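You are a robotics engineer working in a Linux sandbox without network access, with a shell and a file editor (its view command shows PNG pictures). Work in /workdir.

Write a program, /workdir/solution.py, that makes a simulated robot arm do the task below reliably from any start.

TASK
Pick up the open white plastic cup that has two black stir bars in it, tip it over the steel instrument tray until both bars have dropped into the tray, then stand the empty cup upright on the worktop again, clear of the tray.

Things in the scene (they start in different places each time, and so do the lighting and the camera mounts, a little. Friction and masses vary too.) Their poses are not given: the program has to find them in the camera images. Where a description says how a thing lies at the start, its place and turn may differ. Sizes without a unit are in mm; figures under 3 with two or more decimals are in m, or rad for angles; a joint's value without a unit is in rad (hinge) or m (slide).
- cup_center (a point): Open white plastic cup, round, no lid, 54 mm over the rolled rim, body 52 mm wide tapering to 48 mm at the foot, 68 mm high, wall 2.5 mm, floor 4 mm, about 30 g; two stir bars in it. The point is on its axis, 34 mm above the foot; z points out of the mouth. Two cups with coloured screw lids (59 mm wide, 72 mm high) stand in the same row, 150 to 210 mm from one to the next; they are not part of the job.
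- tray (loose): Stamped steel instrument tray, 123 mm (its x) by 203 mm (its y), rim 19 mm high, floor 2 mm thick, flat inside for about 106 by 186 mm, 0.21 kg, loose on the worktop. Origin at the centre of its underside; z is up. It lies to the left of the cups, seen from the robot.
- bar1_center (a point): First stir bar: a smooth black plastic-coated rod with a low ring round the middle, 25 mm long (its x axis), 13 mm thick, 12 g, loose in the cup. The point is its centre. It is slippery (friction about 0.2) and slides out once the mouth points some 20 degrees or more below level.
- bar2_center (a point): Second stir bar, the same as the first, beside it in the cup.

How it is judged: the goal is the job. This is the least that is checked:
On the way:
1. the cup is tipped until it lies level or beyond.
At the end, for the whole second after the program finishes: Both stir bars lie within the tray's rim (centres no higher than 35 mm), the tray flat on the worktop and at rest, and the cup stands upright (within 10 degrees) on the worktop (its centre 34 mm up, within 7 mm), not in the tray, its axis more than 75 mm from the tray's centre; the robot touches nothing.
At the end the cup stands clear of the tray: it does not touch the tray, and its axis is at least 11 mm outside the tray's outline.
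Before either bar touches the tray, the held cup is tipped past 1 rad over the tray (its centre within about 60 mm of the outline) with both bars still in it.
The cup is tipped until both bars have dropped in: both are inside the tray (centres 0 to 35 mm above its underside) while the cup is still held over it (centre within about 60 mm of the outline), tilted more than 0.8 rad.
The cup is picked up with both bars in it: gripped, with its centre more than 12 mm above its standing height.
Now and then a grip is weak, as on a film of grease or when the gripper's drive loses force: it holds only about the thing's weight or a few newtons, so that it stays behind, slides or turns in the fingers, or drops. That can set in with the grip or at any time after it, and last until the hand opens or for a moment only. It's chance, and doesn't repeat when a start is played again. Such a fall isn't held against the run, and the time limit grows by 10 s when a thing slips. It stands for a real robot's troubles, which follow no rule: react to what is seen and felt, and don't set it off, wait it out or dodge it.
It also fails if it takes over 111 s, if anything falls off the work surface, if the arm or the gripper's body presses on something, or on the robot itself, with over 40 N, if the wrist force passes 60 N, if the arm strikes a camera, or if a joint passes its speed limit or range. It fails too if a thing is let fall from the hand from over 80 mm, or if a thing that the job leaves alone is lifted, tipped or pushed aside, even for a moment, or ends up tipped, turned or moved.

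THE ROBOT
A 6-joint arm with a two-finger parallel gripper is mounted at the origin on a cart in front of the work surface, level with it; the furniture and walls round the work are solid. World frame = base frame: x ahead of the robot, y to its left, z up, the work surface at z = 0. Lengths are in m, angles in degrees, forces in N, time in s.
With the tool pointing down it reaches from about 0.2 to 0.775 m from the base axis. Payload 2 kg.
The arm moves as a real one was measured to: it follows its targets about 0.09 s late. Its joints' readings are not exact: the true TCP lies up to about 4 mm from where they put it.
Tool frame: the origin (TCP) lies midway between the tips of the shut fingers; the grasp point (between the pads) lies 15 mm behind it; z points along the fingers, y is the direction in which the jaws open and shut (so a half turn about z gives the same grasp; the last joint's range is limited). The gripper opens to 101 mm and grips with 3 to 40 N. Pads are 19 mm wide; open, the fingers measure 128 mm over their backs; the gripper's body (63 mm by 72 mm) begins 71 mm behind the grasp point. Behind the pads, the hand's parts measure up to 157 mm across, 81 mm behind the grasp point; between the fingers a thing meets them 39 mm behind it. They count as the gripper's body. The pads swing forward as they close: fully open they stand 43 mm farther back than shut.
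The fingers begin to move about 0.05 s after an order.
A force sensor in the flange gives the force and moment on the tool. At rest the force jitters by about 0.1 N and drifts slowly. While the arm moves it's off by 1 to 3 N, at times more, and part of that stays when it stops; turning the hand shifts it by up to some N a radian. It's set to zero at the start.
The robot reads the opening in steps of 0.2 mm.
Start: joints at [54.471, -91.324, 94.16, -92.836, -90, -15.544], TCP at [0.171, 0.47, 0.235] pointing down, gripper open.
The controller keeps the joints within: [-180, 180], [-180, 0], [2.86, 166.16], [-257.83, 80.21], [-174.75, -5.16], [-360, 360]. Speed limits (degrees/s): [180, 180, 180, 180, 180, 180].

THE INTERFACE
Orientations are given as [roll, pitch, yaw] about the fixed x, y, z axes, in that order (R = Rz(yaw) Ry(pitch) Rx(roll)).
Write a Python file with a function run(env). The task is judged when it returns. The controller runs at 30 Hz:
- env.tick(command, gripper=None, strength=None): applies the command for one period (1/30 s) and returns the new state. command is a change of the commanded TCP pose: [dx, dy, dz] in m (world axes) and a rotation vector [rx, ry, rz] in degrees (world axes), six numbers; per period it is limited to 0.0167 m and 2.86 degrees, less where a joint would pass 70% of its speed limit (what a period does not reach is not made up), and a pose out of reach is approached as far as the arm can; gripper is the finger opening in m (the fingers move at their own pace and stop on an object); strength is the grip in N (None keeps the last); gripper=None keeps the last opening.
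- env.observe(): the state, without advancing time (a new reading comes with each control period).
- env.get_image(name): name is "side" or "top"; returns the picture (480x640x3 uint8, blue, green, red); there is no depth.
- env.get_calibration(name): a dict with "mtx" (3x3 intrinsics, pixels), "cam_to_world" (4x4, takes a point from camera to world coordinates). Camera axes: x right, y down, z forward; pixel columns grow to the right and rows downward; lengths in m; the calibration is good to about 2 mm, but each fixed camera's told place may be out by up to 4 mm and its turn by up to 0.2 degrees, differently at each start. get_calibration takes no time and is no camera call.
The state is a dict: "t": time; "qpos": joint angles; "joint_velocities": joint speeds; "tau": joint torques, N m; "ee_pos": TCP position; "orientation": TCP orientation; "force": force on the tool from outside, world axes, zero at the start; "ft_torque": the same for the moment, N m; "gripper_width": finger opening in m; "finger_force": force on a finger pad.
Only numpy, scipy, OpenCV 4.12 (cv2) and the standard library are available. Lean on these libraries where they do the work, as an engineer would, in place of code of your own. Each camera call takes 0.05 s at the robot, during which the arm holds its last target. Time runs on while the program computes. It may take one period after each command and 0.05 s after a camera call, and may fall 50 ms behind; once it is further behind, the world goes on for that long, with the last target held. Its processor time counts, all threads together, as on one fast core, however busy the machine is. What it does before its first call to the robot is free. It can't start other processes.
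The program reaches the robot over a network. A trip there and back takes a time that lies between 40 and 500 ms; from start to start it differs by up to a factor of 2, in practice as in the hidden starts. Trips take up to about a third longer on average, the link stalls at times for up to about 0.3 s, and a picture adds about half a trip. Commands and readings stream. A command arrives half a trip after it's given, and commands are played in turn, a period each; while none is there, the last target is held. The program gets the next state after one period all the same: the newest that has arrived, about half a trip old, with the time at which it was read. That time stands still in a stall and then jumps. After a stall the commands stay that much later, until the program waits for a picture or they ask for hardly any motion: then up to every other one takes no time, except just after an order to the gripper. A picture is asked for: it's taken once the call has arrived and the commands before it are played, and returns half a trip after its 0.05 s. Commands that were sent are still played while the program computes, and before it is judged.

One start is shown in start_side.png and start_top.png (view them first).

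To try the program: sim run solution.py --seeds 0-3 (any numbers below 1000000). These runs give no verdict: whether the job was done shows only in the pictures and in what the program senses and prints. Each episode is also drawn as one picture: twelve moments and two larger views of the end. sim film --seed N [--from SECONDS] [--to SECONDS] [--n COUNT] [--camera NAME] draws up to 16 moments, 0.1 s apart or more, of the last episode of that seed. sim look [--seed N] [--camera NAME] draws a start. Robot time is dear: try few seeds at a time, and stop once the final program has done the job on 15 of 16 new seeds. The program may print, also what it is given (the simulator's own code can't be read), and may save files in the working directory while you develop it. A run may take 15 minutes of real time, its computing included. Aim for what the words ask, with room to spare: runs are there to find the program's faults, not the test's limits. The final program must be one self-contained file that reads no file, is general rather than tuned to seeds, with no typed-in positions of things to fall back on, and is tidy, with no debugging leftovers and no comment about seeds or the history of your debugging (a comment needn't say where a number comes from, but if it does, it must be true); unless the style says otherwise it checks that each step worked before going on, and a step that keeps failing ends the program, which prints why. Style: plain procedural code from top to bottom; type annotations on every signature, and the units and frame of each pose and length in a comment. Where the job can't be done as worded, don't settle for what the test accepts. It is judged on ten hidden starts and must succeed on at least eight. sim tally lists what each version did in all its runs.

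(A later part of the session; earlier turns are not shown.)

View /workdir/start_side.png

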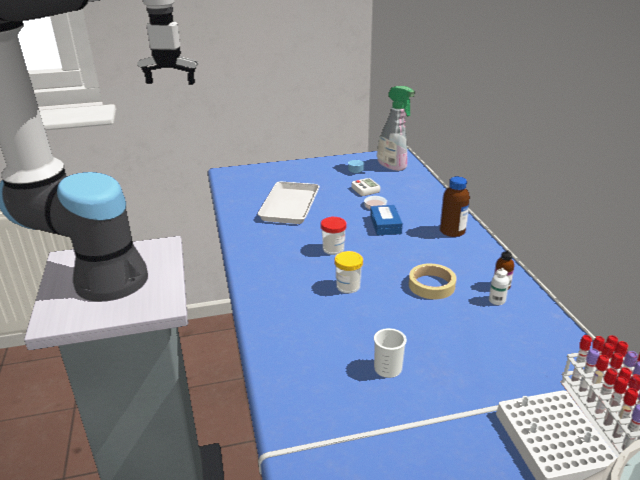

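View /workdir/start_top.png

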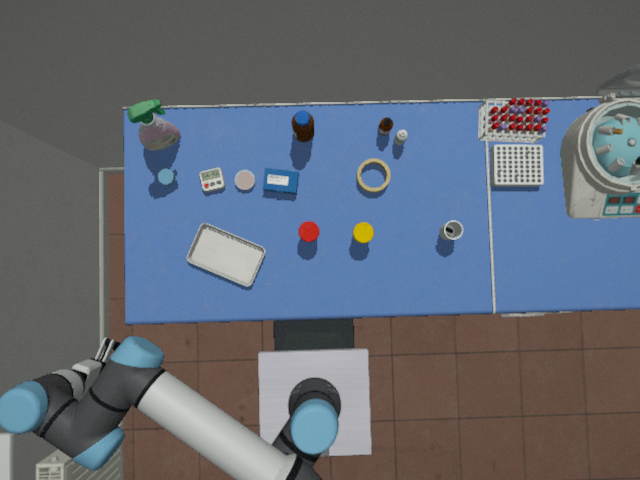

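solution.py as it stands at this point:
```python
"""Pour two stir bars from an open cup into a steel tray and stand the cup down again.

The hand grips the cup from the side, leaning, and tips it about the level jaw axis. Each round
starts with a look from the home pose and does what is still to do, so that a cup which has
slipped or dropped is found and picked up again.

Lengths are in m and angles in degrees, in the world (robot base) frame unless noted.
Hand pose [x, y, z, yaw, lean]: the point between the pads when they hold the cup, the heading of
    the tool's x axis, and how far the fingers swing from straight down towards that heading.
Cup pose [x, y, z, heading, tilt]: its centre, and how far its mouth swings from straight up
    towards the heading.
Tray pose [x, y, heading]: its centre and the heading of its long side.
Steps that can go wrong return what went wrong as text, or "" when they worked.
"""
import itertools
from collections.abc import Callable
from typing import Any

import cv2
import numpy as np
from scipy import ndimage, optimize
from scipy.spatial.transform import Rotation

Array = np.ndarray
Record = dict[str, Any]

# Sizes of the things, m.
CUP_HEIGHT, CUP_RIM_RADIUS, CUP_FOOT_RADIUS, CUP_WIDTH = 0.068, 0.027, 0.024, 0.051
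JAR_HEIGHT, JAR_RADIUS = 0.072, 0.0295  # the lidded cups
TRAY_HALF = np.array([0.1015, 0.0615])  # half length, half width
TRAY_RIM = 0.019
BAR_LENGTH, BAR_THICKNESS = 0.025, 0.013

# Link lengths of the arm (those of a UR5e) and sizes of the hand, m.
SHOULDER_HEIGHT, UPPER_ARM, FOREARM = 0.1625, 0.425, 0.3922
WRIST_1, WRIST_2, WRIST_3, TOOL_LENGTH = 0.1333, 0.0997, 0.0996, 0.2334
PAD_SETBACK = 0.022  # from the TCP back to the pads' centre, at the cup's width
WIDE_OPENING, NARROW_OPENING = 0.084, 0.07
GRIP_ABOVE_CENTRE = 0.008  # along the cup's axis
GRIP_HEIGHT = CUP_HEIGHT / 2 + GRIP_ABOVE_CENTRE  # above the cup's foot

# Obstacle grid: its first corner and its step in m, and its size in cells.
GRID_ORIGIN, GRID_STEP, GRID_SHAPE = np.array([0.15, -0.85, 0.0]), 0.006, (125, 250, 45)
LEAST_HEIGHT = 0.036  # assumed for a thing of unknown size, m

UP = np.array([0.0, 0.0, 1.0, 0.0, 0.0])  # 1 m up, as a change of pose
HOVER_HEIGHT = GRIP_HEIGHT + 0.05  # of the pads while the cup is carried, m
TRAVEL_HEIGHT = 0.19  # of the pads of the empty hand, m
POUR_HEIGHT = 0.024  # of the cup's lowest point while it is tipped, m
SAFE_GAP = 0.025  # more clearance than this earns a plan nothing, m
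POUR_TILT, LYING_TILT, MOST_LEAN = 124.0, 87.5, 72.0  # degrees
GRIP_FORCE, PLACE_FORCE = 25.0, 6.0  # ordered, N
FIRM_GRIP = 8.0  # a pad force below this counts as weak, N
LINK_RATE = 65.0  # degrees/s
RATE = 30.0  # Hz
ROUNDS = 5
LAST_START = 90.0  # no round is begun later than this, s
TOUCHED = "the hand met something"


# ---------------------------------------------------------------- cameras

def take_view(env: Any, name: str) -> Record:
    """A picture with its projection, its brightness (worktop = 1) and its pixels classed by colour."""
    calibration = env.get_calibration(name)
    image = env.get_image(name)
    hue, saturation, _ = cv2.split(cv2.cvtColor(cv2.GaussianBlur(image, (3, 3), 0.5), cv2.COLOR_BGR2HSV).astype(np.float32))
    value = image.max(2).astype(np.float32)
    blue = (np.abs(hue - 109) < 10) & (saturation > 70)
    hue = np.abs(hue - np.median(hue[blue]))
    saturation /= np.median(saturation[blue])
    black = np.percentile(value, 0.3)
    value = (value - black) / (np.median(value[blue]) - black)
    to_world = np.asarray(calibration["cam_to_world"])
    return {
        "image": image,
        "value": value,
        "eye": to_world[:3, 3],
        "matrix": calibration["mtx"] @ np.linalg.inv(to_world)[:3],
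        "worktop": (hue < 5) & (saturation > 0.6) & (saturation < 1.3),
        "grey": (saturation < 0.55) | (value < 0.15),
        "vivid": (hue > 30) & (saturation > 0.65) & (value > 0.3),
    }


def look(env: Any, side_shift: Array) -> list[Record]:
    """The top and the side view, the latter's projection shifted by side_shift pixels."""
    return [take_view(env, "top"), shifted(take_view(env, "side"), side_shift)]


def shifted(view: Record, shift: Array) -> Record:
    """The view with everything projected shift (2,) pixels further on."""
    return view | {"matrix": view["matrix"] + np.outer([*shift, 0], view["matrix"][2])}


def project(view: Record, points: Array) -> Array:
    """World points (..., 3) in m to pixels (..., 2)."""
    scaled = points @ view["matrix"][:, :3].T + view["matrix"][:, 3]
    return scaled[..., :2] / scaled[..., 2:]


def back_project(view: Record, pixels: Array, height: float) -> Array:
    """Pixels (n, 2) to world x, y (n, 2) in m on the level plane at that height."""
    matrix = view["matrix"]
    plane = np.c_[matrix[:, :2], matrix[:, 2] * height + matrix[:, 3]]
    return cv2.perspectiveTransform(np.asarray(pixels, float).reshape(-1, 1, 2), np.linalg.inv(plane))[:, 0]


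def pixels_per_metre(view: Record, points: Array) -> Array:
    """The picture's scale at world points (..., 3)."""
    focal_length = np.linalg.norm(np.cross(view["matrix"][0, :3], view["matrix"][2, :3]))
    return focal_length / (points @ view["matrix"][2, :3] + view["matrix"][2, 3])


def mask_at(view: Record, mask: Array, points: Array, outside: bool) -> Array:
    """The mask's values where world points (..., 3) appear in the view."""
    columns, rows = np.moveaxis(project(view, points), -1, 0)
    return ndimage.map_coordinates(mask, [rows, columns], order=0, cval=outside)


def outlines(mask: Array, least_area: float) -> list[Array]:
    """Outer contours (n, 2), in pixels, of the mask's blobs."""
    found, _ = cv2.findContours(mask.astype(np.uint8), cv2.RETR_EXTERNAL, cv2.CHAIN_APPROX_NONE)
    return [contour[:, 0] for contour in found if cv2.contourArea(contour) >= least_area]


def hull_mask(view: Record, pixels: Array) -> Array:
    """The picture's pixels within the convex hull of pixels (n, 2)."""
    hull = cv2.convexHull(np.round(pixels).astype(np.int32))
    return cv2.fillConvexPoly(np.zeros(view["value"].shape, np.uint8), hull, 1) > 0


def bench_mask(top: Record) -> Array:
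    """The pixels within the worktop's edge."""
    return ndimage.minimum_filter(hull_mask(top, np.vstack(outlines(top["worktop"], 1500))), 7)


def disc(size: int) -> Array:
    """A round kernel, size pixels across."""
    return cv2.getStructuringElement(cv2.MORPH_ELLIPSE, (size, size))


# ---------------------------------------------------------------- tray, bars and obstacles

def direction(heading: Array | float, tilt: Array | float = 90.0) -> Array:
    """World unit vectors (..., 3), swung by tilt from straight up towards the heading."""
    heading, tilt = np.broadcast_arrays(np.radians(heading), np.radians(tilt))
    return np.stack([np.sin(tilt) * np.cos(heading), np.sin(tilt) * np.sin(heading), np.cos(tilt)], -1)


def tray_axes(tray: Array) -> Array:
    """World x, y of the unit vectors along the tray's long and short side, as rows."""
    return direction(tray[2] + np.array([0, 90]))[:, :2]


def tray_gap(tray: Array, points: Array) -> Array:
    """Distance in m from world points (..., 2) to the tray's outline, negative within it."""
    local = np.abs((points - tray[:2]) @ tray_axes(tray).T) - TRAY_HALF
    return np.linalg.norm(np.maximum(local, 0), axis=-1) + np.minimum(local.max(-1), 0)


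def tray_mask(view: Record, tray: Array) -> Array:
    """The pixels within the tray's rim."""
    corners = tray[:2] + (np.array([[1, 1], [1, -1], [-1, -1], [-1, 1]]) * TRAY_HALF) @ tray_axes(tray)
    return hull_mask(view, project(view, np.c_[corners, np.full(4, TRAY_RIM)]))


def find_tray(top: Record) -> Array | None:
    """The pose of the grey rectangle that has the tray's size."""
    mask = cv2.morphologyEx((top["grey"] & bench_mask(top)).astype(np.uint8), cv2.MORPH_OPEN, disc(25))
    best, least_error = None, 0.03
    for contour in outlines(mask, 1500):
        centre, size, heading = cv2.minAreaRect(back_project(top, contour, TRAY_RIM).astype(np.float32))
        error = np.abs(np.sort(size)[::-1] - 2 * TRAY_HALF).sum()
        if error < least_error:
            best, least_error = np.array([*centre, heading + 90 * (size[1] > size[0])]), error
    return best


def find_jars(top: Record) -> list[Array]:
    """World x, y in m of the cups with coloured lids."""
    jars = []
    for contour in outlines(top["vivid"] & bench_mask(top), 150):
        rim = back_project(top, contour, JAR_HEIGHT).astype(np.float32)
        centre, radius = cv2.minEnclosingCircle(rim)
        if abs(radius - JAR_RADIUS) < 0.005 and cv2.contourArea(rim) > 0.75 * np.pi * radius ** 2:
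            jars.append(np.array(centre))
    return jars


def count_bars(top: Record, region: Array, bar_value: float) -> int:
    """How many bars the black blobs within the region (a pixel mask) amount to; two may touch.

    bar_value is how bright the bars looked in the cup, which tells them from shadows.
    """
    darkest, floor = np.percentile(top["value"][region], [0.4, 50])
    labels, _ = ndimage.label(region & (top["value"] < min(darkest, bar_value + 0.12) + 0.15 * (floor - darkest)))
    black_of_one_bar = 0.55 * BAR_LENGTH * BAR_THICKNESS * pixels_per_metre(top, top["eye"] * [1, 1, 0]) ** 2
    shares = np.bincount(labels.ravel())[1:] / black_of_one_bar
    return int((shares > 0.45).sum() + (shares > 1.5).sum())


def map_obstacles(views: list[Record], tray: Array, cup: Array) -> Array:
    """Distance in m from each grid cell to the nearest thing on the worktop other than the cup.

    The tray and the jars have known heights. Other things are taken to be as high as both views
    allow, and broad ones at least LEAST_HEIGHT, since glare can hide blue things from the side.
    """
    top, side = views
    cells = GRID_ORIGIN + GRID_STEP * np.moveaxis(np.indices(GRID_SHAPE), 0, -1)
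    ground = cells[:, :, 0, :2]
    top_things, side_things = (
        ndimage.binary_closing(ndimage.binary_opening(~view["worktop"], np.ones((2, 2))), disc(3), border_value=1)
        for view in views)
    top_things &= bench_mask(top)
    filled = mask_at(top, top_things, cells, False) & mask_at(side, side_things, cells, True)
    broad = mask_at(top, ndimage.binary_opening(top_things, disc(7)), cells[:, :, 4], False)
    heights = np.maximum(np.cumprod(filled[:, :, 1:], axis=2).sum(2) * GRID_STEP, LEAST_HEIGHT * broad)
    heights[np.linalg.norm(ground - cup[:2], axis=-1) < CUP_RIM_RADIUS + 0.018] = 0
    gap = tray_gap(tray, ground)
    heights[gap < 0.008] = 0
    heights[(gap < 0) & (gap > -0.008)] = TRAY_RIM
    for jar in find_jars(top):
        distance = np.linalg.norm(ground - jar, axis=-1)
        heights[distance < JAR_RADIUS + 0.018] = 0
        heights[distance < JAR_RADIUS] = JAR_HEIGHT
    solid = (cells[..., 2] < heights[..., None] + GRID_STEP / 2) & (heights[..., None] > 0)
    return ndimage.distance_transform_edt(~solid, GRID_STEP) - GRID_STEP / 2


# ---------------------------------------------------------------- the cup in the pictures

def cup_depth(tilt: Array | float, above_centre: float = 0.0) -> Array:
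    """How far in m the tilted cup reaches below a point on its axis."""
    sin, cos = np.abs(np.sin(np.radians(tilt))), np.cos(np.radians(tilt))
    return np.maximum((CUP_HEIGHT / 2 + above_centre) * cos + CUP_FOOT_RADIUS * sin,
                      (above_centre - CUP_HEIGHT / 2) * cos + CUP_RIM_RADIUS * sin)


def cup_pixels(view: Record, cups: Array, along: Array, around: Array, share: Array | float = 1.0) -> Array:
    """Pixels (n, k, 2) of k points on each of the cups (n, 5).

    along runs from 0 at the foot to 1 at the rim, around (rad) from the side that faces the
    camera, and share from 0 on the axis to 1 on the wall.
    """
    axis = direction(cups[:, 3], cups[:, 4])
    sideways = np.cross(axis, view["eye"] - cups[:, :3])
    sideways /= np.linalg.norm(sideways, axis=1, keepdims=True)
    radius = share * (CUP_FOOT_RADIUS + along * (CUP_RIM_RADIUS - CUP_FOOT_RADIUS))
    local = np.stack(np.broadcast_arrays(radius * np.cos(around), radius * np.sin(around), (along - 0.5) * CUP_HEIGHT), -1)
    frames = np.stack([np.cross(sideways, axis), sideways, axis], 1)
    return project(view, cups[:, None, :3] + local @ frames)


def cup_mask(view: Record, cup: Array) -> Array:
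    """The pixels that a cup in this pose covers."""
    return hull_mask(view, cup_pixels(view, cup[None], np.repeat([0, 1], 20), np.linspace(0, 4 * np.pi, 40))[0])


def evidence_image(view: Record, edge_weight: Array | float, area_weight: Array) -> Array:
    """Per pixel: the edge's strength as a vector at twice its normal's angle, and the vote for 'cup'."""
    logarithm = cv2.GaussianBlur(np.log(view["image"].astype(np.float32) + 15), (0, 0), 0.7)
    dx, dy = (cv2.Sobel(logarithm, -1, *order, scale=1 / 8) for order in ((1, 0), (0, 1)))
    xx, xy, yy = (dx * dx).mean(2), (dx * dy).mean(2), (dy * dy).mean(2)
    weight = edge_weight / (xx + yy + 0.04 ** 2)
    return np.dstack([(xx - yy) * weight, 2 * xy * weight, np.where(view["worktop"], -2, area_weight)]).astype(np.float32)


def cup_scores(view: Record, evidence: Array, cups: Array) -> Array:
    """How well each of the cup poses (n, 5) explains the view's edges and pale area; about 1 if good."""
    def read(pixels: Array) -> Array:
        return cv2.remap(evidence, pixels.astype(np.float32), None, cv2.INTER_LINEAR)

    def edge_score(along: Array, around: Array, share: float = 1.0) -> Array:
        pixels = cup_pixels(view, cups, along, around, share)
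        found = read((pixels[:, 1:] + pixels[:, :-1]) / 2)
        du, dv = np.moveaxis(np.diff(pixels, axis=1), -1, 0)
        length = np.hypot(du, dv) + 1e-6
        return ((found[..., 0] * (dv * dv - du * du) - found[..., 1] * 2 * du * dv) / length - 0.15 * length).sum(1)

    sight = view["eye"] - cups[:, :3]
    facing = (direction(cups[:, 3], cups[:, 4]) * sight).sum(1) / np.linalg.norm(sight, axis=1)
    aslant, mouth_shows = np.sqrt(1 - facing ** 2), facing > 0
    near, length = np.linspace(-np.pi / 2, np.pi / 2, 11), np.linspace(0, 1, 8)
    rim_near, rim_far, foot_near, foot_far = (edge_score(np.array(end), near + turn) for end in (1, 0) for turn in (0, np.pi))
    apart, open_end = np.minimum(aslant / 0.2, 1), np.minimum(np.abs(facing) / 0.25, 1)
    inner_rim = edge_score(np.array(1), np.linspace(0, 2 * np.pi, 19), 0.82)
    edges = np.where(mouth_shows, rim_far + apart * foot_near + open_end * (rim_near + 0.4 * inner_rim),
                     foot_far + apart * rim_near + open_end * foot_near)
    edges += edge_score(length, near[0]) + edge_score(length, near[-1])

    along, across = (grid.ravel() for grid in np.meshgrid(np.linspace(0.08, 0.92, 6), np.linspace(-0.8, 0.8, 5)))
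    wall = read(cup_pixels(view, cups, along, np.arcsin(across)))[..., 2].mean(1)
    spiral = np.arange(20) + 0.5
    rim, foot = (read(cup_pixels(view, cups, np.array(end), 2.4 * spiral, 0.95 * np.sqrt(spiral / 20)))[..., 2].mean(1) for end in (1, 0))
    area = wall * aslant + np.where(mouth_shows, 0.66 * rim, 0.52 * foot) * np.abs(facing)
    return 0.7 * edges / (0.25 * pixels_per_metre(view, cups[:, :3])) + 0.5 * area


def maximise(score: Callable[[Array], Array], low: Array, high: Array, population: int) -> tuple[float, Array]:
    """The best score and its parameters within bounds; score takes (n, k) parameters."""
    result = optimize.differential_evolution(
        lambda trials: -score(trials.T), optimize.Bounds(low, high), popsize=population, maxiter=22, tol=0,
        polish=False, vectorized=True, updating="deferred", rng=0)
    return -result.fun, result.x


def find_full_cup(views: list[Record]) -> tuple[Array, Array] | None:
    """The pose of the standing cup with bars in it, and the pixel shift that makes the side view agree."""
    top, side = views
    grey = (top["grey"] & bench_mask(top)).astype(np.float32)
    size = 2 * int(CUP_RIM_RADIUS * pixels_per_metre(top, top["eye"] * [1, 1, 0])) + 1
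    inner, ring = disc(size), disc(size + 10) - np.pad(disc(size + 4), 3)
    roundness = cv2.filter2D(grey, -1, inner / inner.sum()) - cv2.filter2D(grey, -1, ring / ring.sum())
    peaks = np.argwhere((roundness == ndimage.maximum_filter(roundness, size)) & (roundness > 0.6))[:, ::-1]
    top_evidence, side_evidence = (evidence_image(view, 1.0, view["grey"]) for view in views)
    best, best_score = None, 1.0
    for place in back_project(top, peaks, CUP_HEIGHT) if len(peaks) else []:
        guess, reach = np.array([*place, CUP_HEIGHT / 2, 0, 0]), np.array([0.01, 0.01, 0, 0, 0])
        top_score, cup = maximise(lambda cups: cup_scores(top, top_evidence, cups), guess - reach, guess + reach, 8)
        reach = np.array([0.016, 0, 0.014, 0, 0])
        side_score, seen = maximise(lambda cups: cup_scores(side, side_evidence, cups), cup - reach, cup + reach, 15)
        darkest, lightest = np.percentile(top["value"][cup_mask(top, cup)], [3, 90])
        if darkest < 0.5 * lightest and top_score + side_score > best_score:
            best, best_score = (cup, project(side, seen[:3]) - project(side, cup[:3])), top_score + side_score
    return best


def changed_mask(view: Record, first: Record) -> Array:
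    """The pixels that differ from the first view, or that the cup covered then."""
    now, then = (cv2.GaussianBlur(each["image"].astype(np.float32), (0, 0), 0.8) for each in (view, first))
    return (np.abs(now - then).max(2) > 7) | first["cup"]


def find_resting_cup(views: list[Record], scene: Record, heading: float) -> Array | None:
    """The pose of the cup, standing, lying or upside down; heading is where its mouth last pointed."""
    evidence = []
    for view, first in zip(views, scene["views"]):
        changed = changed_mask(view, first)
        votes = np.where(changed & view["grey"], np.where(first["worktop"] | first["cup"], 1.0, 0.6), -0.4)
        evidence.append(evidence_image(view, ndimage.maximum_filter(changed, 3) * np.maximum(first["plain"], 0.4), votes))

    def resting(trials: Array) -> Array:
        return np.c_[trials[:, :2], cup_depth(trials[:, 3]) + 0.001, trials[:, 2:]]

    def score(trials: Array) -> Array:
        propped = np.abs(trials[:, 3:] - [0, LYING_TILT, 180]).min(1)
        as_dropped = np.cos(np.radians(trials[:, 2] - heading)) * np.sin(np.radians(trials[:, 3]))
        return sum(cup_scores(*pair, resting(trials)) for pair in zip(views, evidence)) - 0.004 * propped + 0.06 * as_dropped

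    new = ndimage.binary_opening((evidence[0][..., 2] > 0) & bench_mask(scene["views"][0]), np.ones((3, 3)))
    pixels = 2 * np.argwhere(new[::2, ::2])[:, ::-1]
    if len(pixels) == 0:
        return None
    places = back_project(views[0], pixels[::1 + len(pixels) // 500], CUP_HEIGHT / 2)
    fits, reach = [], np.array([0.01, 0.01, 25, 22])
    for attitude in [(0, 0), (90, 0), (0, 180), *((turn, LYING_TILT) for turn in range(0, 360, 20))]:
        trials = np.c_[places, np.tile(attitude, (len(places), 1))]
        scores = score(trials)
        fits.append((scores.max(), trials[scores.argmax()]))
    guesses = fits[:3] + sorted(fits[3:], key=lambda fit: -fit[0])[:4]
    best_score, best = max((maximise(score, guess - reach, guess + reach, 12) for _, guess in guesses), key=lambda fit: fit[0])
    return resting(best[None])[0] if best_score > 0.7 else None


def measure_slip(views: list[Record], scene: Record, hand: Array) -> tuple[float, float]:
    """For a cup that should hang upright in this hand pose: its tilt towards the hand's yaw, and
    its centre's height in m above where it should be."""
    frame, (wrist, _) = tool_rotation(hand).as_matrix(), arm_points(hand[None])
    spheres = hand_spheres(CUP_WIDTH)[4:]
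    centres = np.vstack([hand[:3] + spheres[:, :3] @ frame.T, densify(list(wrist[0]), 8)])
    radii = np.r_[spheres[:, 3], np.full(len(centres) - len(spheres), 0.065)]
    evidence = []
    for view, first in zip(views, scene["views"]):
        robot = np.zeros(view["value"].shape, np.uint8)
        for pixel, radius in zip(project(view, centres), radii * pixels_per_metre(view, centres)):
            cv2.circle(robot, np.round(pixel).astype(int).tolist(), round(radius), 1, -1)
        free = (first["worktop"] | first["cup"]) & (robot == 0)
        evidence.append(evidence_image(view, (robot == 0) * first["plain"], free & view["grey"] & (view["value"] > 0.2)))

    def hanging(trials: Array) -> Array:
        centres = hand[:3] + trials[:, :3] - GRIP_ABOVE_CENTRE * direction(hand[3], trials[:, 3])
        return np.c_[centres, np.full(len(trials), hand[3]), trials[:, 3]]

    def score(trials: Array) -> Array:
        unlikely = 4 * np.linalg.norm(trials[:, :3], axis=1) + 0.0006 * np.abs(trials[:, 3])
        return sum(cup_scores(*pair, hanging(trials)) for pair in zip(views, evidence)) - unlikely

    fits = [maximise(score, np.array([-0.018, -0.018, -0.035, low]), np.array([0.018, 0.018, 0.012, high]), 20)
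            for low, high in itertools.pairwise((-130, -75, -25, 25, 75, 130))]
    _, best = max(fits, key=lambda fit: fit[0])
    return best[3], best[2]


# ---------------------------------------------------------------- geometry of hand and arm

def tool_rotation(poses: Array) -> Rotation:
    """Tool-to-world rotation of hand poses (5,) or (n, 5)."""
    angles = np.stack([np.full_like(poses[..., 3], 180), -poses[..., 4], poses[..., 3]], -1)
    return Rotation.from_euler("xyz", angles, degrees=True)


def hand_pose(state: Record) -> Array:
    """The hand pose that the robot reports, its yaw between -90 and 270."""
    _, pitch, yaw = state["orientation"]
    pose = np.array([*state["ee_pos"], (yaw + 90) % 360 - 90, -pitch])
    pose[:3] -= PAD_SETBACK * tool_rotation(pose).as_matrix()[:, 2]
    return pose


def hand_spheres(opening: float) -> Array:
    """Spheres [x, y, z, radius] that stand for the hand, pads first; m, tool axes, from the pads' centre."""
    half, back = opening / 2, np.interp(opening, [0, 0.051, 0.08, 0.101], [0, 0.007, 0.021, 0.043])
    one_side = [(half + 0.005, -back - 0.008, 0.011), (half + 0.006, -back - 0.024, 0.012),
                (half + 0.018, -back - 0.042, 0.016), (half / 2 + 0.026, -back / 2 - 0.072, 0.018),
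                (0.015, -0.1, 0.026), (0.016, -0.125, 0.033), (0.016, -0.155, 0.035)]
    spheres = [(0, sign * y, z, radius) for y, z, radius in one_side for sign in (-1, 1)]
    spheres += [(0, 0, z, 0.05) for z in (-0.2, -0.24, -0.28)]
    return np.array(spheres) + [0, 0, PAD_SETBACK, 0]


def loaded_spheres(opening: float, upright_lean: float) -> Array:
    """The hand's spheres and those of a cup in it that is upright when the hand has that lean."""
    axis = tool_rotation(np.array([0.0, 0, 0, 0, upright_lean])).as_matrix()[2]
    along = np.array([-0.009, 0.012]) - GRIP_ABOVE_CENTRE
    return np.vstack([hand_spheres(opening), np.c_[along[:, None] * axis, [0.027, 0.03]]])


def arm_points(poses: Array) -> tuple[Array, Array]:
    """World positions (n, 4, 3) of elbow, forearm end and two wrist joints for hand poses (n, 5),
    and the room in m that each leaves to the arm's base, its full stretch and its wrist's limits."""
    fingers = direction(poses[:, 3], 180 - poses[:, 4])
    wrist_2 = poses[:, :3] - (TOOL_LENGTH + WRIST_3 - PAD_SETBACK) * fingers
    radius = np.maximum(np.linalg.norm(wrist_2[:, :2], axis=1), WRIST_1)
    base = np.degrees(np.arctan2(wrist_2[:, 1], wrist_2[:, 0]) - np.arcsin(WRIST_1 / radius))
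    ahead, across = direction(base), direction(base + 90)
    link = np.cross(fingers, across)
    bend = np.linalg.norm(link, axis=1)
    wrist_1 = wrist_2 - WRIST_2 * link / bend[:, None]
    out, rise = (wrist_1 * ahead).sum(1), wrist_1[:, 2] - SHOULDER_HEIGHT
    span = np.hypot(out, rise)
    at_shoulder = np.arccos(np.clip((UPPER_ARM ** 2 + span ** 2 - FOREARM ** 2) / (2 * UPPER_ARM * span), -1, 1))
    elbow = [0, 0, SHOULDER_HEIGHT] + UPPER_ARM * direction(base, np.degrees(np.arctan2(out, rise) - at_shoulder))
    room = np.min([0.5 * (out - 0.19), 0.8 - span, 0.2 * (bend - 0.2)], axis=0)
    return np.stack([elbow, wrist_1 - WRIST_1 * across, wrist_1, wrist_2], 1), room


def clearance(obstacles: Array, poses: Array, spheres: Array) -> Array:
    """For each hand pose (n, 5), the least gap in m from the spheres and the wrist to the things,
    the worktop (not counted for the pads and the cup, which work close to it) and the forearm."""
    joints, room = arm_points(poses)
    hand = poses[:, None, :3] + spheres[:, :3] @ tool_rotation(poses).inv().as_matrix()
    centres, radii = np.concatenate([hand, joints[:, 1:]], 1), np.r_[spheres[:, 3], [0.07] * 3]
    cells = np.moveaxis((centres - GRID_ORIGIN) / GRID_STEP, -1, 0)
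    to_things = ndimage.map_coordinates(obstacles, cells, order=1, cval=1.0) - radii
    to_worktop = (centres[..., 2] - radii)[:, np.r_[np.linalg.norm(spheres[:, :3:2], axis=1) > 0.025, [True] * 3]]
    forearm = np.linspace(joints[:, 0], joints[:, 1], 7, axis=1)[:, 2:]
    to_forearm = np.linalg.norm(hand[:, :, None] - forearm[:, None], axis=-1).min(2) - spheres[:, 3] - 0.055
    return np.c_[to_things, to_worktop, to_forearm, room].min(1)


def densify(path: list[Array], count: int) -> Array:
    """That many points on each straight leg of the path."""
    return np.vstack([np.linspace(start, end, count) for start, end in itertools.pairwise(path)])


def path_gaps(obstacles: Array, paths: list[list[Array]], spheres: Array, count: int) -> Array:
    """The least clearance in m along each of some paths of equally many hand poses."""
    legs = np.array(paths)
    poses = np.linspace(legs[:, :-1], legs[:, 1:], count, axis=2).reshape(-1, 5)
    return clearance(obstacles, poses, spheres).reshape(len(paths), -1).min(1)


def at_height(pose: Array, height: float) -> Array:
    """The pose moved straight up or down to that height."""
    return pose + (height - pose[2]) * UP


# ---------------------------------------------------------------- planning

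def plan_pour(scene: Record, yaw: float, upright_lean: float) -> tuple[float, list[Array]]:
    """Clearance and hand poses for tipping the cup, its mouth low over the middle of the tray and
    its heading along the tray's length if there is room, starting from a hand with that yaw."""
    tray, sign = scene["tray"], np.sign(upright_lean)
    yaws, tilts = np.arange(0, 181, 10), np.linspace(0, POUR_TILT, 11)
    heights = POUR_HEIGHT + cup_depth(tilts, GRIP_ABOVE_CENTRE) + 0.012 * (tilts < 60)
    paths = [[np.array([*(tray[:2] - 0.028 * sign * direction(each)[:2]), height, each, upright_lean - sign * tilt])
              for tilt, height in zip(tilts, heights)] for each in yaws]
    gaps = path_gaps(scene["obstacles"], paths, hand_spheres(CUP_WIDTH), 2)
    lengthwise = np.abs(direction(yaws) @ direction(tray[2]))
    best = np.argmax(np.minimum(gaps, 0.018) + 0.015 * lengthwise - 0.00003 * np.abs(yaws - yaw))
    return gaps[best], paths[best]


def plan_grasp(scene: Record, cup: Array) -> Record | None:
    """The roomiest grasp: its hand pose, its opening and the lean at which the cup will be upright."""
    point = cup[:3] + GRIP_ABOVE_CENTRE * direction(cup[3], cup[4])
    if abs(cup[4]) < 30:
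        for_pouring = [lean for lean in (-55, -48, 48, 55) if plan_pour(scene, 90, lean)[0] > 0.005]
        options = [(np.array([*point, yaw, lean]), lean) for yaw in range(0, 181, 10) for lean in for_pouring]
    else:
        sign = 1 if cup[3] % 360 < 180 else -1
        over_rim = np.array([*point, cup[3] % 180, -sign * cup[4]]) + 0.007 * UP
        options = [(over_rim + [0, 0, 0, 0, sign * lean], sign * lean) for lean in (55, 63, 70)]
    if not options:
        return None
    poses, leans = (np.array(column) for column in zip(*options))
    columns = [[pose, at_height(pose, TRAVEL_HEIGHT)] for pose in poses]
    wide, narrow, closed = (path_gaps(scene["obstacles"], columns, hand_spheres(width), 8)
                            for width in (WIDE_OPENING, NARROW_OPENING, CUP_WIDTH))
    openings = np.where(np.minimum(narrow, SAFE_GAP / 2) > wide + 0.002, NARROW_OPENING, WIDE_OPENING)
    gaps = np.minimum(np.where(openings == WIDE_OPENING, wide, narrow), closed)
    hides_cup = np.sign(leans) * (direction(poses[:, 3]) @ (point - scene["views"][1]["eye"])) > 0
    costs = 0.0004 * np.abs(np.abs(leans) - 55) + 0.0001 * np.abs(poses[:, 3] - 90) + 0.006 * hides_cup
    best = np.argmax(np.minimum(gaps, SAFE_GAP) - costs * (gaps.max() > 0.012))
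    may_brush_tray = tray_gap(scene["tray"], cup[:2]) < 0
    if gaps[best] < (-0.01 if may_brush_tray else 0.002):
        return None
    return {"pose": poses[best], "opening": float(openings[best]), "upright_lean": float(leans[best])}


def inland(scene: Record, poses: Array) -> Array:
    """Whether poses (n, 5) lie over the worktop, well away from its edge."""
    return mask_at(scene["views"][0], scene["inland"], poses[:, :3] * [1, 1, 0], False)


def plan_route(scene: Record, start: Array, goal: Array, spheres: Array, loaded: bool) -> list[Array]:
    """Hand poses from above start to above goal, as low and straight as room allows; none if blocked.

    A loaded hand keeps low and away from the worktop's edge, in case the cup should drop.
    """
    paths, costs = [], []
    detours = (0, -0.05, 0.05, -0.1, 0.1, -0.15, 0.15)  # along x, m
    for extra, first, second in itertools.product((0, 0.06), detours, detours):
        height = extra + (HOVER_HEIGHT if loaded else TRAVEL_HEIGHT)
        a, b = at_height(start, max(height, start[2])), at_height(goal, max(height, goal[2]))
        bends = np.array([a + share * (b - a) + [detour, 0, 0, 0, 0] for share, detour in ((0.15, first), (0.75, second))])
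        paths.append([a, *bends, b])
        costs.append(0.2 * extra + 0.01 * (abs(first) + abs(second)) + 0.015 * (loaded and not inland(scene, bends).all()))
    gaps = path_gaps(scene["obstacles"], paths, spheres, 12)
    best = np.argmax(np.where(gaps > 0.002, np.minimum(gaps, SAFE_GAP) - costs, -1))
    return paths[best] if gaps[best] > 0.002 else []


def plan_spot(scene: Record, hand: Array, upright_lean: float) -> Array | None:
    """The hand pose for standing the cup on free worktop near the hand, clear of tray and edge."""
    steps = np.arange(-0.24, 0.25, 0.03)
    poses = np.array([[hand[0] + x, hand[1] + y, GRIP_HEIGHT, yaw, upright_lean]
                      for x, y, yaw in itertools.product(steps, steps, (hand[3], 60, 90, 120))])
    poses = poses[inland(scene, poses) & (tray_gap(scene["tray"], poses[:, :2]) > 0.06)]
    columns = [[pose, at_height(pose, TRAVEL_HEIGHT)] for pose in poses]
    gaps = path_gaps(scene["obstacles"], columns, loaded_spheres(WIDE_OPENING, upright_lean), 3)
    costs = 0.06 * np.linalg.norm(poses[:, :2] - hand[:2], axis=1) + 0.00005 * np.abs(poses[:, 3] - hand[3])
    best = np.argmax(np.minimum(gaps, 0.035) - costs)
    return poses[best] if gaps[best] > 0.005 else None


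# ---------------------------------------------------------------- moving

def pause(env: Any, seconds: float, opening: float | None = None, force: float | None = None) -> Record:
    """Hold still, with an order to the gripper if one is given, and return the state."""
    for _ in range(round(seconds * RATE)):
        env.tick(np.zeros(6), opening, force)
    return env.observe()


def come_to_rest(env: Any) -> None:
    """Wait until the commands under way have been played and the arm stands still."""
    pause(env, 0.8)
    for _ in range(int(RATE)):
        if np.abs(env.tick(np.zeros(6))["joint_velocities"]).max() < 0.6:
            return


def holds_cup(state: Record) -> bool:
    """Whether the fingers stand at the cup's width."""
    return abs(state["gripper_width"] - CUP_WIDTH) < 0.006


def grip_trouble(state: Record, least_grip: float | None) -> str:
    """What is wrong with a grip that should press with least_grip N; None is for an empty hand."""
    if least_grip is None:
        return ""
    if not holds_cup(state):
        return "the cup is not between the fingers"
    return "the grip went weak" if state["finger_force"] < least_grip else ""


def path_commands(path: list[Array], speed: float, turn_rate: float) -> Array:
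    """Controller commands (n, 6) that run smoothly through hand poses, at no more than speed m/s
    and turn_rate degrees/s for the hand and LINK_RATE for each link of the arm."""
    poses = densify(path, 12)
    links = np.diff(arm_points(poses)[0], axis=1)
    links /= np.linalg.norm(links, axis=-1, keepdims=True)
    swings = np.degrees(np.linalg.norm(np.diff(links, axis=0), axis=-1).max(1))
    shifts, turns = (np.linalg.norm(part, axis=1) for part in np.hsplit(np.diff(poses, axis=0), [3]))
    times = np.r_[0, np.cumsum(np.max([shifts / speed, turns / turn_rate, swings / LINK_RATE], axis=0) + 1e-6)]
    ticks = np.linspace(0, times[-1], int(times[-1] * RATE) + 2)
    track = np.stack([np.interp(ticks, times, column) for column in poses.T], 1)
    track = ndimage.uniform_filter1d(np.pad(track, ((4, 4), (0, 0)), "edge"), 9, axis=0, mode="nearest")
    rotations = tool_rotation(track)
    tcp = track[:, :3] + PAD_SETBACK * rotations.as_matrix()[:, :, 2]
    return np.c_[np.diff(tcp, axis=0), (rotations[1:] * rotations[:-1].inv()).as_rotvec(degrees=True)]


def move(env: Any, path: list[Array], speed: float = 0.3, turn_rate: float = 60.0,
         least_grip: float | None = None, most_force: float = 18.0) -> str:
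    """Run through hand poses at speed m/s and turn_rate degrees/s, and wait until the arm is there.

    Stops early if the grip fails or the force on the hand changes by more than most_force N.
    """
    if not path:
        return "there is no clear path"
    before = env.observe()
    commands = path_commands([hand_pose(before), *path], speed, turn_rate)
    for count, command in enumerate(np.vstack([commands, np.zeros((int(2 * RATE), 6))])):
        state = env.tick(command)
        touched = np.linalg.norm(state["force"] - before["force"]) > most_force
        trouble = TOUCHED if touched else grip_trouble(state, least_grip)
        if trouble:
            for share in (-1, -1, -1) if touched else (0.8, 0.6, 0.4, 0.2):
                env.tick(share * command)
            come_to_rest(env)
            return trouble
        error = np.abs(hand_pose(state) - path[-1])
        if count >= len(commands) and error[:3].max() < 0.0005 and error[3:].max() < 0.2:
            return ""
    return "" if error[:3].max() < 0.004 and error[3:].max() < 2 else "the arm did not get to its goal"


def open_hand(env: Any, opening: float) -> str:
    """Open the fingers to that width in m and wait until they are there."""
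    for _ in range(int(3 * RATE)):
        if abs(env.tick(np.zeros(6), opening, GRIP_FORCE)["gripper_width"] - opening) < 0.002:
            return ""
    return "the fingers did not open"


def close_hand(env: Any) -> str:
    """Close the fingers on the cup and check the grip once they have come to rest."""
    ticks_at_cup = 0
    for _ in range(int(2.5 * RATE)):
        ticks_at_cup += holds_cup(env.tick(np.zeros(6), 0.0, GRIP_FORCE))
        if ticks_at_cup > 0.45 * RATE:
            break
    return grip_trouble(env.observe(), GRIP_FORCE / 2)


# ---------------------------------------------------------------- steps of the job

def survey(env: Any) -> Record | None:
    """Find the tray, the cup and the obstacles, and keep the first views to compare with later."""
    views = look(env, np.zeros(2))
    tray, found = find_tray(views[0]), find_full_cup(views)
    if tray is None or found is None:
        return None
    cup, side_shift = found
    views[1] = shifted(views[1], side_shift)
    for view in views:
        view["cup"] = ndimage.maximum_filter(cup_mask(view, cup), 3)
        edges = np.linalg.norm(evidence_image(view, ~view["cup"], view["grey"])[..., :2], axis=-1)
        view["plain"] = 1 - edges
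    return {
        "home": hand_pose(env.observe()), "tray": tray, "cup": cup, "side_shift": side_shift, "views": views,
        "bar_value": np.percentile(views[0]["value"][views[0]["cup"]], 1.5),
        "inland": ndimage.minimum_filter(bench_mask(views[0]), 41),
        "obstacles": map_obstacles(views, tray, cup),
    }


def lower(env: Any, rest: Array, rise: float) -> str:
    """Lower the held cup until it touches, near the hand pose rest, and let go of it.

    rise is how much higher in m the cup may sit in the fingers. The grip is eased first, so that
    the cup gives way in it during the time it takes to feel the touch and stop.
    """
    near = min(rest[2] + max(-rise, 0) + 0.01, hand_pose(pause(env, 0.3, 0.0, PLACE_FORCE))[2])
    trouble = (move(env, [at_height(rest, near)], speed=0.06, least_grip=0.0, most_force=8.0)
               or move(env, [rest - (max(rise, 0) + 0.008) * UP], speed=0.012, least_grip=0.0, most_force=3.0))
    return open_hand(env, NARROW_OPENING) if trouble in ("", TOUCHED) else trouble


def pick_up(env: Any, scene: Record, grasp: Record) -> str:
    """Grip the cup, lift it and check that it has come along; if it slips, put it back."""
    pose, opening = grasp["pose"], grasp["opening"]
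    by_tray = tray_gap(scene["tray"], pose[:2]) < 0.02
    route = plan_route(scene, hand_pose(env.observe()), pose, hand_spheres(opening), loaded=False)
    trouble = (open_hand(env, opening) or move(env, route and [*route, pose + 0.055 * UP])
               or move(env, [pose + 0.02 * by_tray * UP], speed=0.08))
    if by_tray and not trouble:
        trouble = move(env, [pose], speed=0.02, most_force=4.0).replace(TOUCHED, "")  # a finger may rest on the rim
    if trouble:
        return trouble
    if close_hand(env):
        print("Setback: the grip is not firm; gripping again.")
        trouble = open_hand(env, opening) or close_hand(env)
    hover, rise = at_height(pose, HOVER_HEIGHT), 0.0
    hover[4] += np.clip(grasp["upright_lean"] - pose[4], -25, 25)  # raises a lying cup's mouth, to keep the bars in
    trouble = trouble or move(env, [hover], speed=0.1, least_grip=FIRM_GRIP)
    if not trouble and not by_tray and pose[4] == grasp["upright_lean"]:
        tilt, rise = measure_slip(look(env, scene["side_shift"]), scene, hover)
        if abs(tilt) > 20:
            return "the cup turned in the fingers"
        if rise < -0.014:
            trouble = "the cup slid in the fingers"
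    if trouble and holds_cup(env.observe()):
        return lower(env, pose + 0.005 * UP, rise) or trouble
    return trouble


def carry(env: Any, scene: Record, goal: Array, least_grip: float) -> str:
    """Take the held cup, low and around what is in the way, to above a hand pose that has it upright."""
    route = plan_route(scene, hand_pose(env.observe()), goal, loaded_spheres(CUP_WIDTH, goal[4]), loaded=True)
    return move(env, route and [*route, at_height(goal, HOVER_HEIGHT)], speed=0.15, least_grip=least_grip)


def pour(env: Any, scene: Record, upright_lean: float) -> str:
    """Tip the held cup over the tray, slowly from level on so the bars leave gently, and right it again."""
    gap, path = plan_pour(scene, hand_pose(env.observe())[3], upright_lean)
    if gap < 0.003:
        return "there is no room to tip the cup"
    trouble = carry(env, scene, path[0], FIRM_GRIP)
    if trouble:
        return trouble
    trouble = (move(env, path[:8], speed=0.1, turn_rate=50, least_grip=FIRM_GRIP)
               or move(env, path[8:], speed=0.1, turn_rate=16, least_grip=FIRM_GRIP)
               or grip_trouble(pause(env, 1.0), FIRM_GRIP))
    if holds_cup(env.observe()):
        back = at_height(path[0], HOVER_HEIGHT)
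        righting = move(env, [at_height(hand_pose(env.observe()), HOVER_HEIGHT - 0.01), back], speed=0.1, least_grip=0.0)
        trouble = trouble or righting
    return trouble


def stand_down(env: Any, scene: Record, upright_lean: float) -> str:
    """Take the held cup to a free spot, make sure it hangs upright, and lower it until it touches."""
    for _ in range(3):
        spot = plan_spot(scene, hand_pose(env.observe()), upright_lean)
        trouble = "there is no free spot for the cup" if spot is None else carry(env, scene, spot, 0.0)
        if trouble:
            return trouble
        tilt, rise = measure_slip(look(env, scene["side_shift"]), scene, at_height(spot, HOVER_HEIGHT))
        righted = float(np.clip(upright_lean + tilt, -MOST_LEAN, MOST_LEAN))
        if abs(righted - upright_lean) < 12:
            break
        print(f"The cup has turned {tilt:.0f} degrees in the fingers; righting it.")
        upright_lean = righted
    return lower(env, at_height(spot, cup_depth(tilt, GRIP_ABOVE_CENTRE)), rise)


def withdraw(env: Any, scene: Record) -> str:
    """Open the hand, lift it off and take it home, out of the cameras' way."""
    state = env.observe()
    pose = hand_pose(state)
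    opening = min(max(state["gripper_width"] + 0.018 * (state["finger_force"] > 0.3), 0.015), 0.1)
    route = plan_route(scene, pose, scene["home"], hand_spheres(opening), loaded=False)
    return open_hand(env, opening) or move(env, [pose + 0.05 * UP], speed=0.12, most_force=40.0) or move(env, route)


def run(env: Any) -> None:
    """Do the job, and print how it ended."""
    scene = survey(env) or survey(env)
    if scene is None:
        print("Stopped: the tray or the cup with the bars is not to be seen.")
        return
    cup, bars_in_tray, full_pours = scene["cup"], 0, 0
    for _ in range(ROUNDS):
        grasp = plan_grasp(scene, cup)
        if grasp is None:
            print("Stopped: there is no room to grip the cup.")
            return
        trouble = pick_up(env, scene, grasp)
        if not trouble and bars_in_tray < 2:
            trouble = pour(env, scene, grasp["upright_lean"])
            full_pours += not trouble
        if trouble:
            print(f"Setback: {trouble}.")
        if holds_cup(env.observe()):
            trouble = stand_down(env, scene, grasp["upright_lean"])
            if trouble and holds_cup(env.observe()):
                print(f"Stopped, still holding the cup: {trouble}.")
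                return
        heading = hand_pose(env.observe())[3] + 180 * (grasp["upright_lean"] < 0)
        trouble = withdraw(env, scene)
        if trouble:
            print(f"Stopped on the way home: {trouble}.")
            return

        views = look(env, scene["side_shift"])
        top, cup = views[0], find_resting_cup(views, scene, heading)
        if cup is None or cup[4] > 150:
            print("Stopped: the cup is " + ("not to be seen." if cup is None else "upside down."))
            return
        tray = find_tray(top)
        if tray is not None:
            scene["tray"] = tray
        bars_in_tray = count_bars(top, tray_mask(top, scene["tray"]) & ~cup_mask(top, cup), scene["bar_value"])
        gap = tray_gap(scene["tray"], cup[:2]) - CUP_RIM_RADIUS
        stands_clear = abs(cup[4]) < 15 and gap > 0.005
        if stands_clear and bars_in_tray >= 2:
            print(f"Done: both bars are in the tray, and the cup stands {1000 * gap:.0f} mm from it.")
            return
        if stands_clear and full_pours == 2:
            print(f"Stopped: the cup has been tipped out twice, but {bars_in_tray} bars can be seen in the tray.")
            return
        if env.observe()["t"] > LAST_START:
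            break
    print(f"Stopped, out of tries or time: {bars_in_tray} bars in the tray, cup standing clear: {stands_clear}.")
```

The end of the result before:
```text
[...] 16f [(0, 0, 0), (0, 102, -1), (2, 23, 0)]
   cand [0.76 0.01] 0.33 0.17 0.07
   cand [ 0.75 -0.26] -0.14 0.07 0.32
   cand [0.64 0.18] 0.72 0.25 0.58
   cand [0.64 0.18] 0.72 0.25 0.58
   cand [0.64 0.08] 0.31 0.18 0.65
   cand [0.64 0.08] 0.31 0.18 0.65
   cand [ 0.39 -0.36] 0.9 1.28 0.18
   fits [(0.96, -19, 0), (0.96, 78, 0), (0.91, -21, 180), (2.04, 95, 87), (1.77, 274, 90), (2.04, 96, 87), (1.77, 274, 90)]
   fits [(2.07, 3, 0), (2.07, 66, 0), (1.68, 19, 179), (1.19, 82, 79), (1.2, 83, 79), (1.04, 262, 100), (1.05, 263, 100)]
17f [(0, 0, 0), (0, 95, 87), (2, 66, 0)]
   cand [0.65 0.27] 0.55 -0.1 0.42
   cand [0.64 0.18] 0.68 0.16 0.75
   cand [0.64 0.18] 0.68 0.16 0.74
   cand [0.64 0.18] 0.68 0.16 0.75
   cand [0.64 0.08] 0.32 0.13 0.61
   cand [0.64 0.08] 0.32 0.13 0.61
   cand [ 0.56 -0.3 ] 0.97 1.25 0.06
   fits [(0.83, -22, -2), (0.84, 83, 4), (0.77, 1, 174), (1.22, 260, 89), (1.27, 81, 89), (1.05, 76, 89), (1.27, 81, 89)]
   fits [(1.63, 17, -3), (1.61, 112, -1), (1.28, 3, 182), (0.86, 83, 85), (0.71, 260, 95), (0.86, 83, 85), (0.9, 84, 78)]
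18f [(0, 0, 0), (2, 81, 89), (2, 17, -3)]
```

```bash
cd /workdir; python3 - <<'E'
s=open('solution.py').read()
def rep(a,b,n=1):
    global s
    assert s.count(a)==n,a
    s=s.replace(a,b)
rep("best, best_score = None, 1.0","best, best_score = None, 1.5")
rep('''        if darkest < 0.5 * lightest and top_score + side_score > best_score:
            best, best_score = (cup, project(side, seen[:3]) - project(side, cup[:3])), top_score + side_score
''','''        score = top_score + side_score + 0.5 * (1 - darkest / lightest)  # the last term is for the bars
        if score > best_score:
            best, best_score = (cup, project(side, seen[:3]) - project(side, cup[:3])), score
''')
rep('''        return sum(cup_scores(*pair, resting(trials)) for pair in zip(views, evidence)) - 0.004 * propped + 0.06 * as_dropped
''','''        unlikely = 0.004 * propped + 0.15 * (trials[:, 3] > 150) - 0.1 * as_dropped
        return sum(cup_scores(*pair, resting(trials)) for pair in zip(views, evidence)) - unlikely
''')
rep('''    evidence = []
    for view, first in zip(views, scene["views"]):
        robot''','''    evidence = []
    for view, first in zip(views, scene["views"]):
        robot''')
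rep("frame, (wrist, _) = tool_rotation(hand).as_matrix(), arm_points(hand[None])","frame, joints = tool_rotation(hand).as_matrix(), arm_points(hand[None])[0][0]")
rep("densify(list(wrist[0]), 8)","densify(list(joints), 8)")
rep('''        centres = hand[:3] + trials[:, :3] - GRIP_ABOVE_CENTRE * direction(hand[3], trials[:, 3])
        return np.c_[centres,''','''        """Cup poses for rows of [shift in x, y, z, tilt]."""
        middles = hand[:3] + trials[:, :3] - GRIP_ABOVE_CENTRE * direction(hand[3], trials[:, 3])
        return np.c_[middles,''')
rep('''    def resting(trials: Array) -> Array:
''','''    def resting(trials: Array) -> Array:
        """Cup poses for rows of [x, y, heading, tilt]."""
''')
rep('''        evidence.append(evidence_image(view, (robot == 0) * first["plain"], free & view["grey"] & (view["value"] > 0.2)))
''','''        votes = free & view["grey"] & (view["value"] > 0.2)
        evidence.append(evidence_image(view, (robot == 0) * first["plain"], votes))
''')
rep('''        edges = np.linalg.norm(evidence_image(view, ~view["cup"], view["grey"])[..., :2], axis=-1)
        view["plain"] = 1 - edges
''','''        edges = np.linalg.norm(evidence_image(view, ~view["cup"], view["grey"])[..., :2], axis=-1)
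        view["plain"] = 1 - edges  # low on the edges of things that stay put
''')
rep('''    """The pose of the cup, standing, lying or upside down; heading is where its mouth last pointed."""''','''    """The pose of the cup, standing, lying or upside down.

    The two ends of a lying cup look much alike, so a mouth towards heading is favoured.
    """''')
rep('''    """Take the held cup to a free spot, make sure it hangs upright, and lower it until it touches."""''','''    """Take the held cup to a free spot, make sure it hangs upright, and stand it there."""''')
rep('''    if by_tray and not trouble:
        trouble = move(env, [pose], speed=0.02, most_force=4.0).replace(TOUCHED, "")  # a finger may rest on the rim
''','''    if by_tray and not trouble:  # a finger may come to rest on the tray's rim, which is near enough
        trouble = move(env, [pose], speed=0.02, most_force=4.0).replace(TOUCHED, "")
''')
open('solution.py','w').write(s)
E
awk 'length>125{print FILENAME":"FNR": "length}' solution.py
cat > fin.py <<'E'
import cv2,numpy as np,glob,sys,subprocess,os
rows=[]
for s in sys.argv[1:]:
    f=cv2.imread(max(glob.glob('pics/film_*_%s.png'%s),key=os.path.getmtime));end=f[-450:,:600];side=f[-450:,600:]
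    p=subprocess.run(['sim','look','--seed',s,'--camera','top'],capture_output=True,text=True).stdout.split()[-1]
    a=cv2.resize(cv2.imread(p),(600,450),interpolation=cv2.INTER_AREA);c=np.s_[85:310,105:505]
    d=np.clip(cv2.absdiff(cv2.GaussianBlur(a,(3,3),0),cv2.GaussianBlur(end,(3,3),0)).astype(int)*4,0,255).astype(np.uint8)
    r=cv2.resize(np.hstack([end[c],d[c],side[95:320,170:470]]),None,fx=1.5,fy=1.5);cv2.putText(r,s,(5,20),0,.7,(0,255,255),2);rows.append(r)
cv2.imwrite('m.png',np.vstack(rows))
E
sim run solution.py --seeds 100-103 | sed 's/(forces smoothed.*limit)//' | grep -v "printed:\|drawn"; python3 fin.py 100 101 102 103
```

View /workdir/m.png

```text
solution.py:285: 126
solution.py:295: 138
solution.py:368: 127
seed 100: ran (43.12 s, 2.67 s of it while the program computed)
  peaks : {'wrist_N': 11.23, 'joint_speed': 0.49}
    Done: both bars are in the tray, and the cup stands 35 mm from it.
seed 101: ran (41.73 s, 2.7 s of it while the program computed)
  peaks : {'wrist_N': 12.11, 'joint_speed': 0.46}
    Done: both bars are in the tray, and the cup stands 51 mm from it.
seed 102: ran (42.48 s, 2.72 s of it while the program computed)
  peaks : {'wrist_N': 13.49, 'joint_speed': 0.34}
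    Done: both bars are in the tray, and the cup stands 38 mm from it.
seed 103: ran (40.53 s, 2.79 s of it while the program computed)
  peaks : {'wrist_N': 10.1, 'joint_speed': 0.56}
    Done: both bars are in the tray, and the cup stands 61 mm from it.
4 run
```

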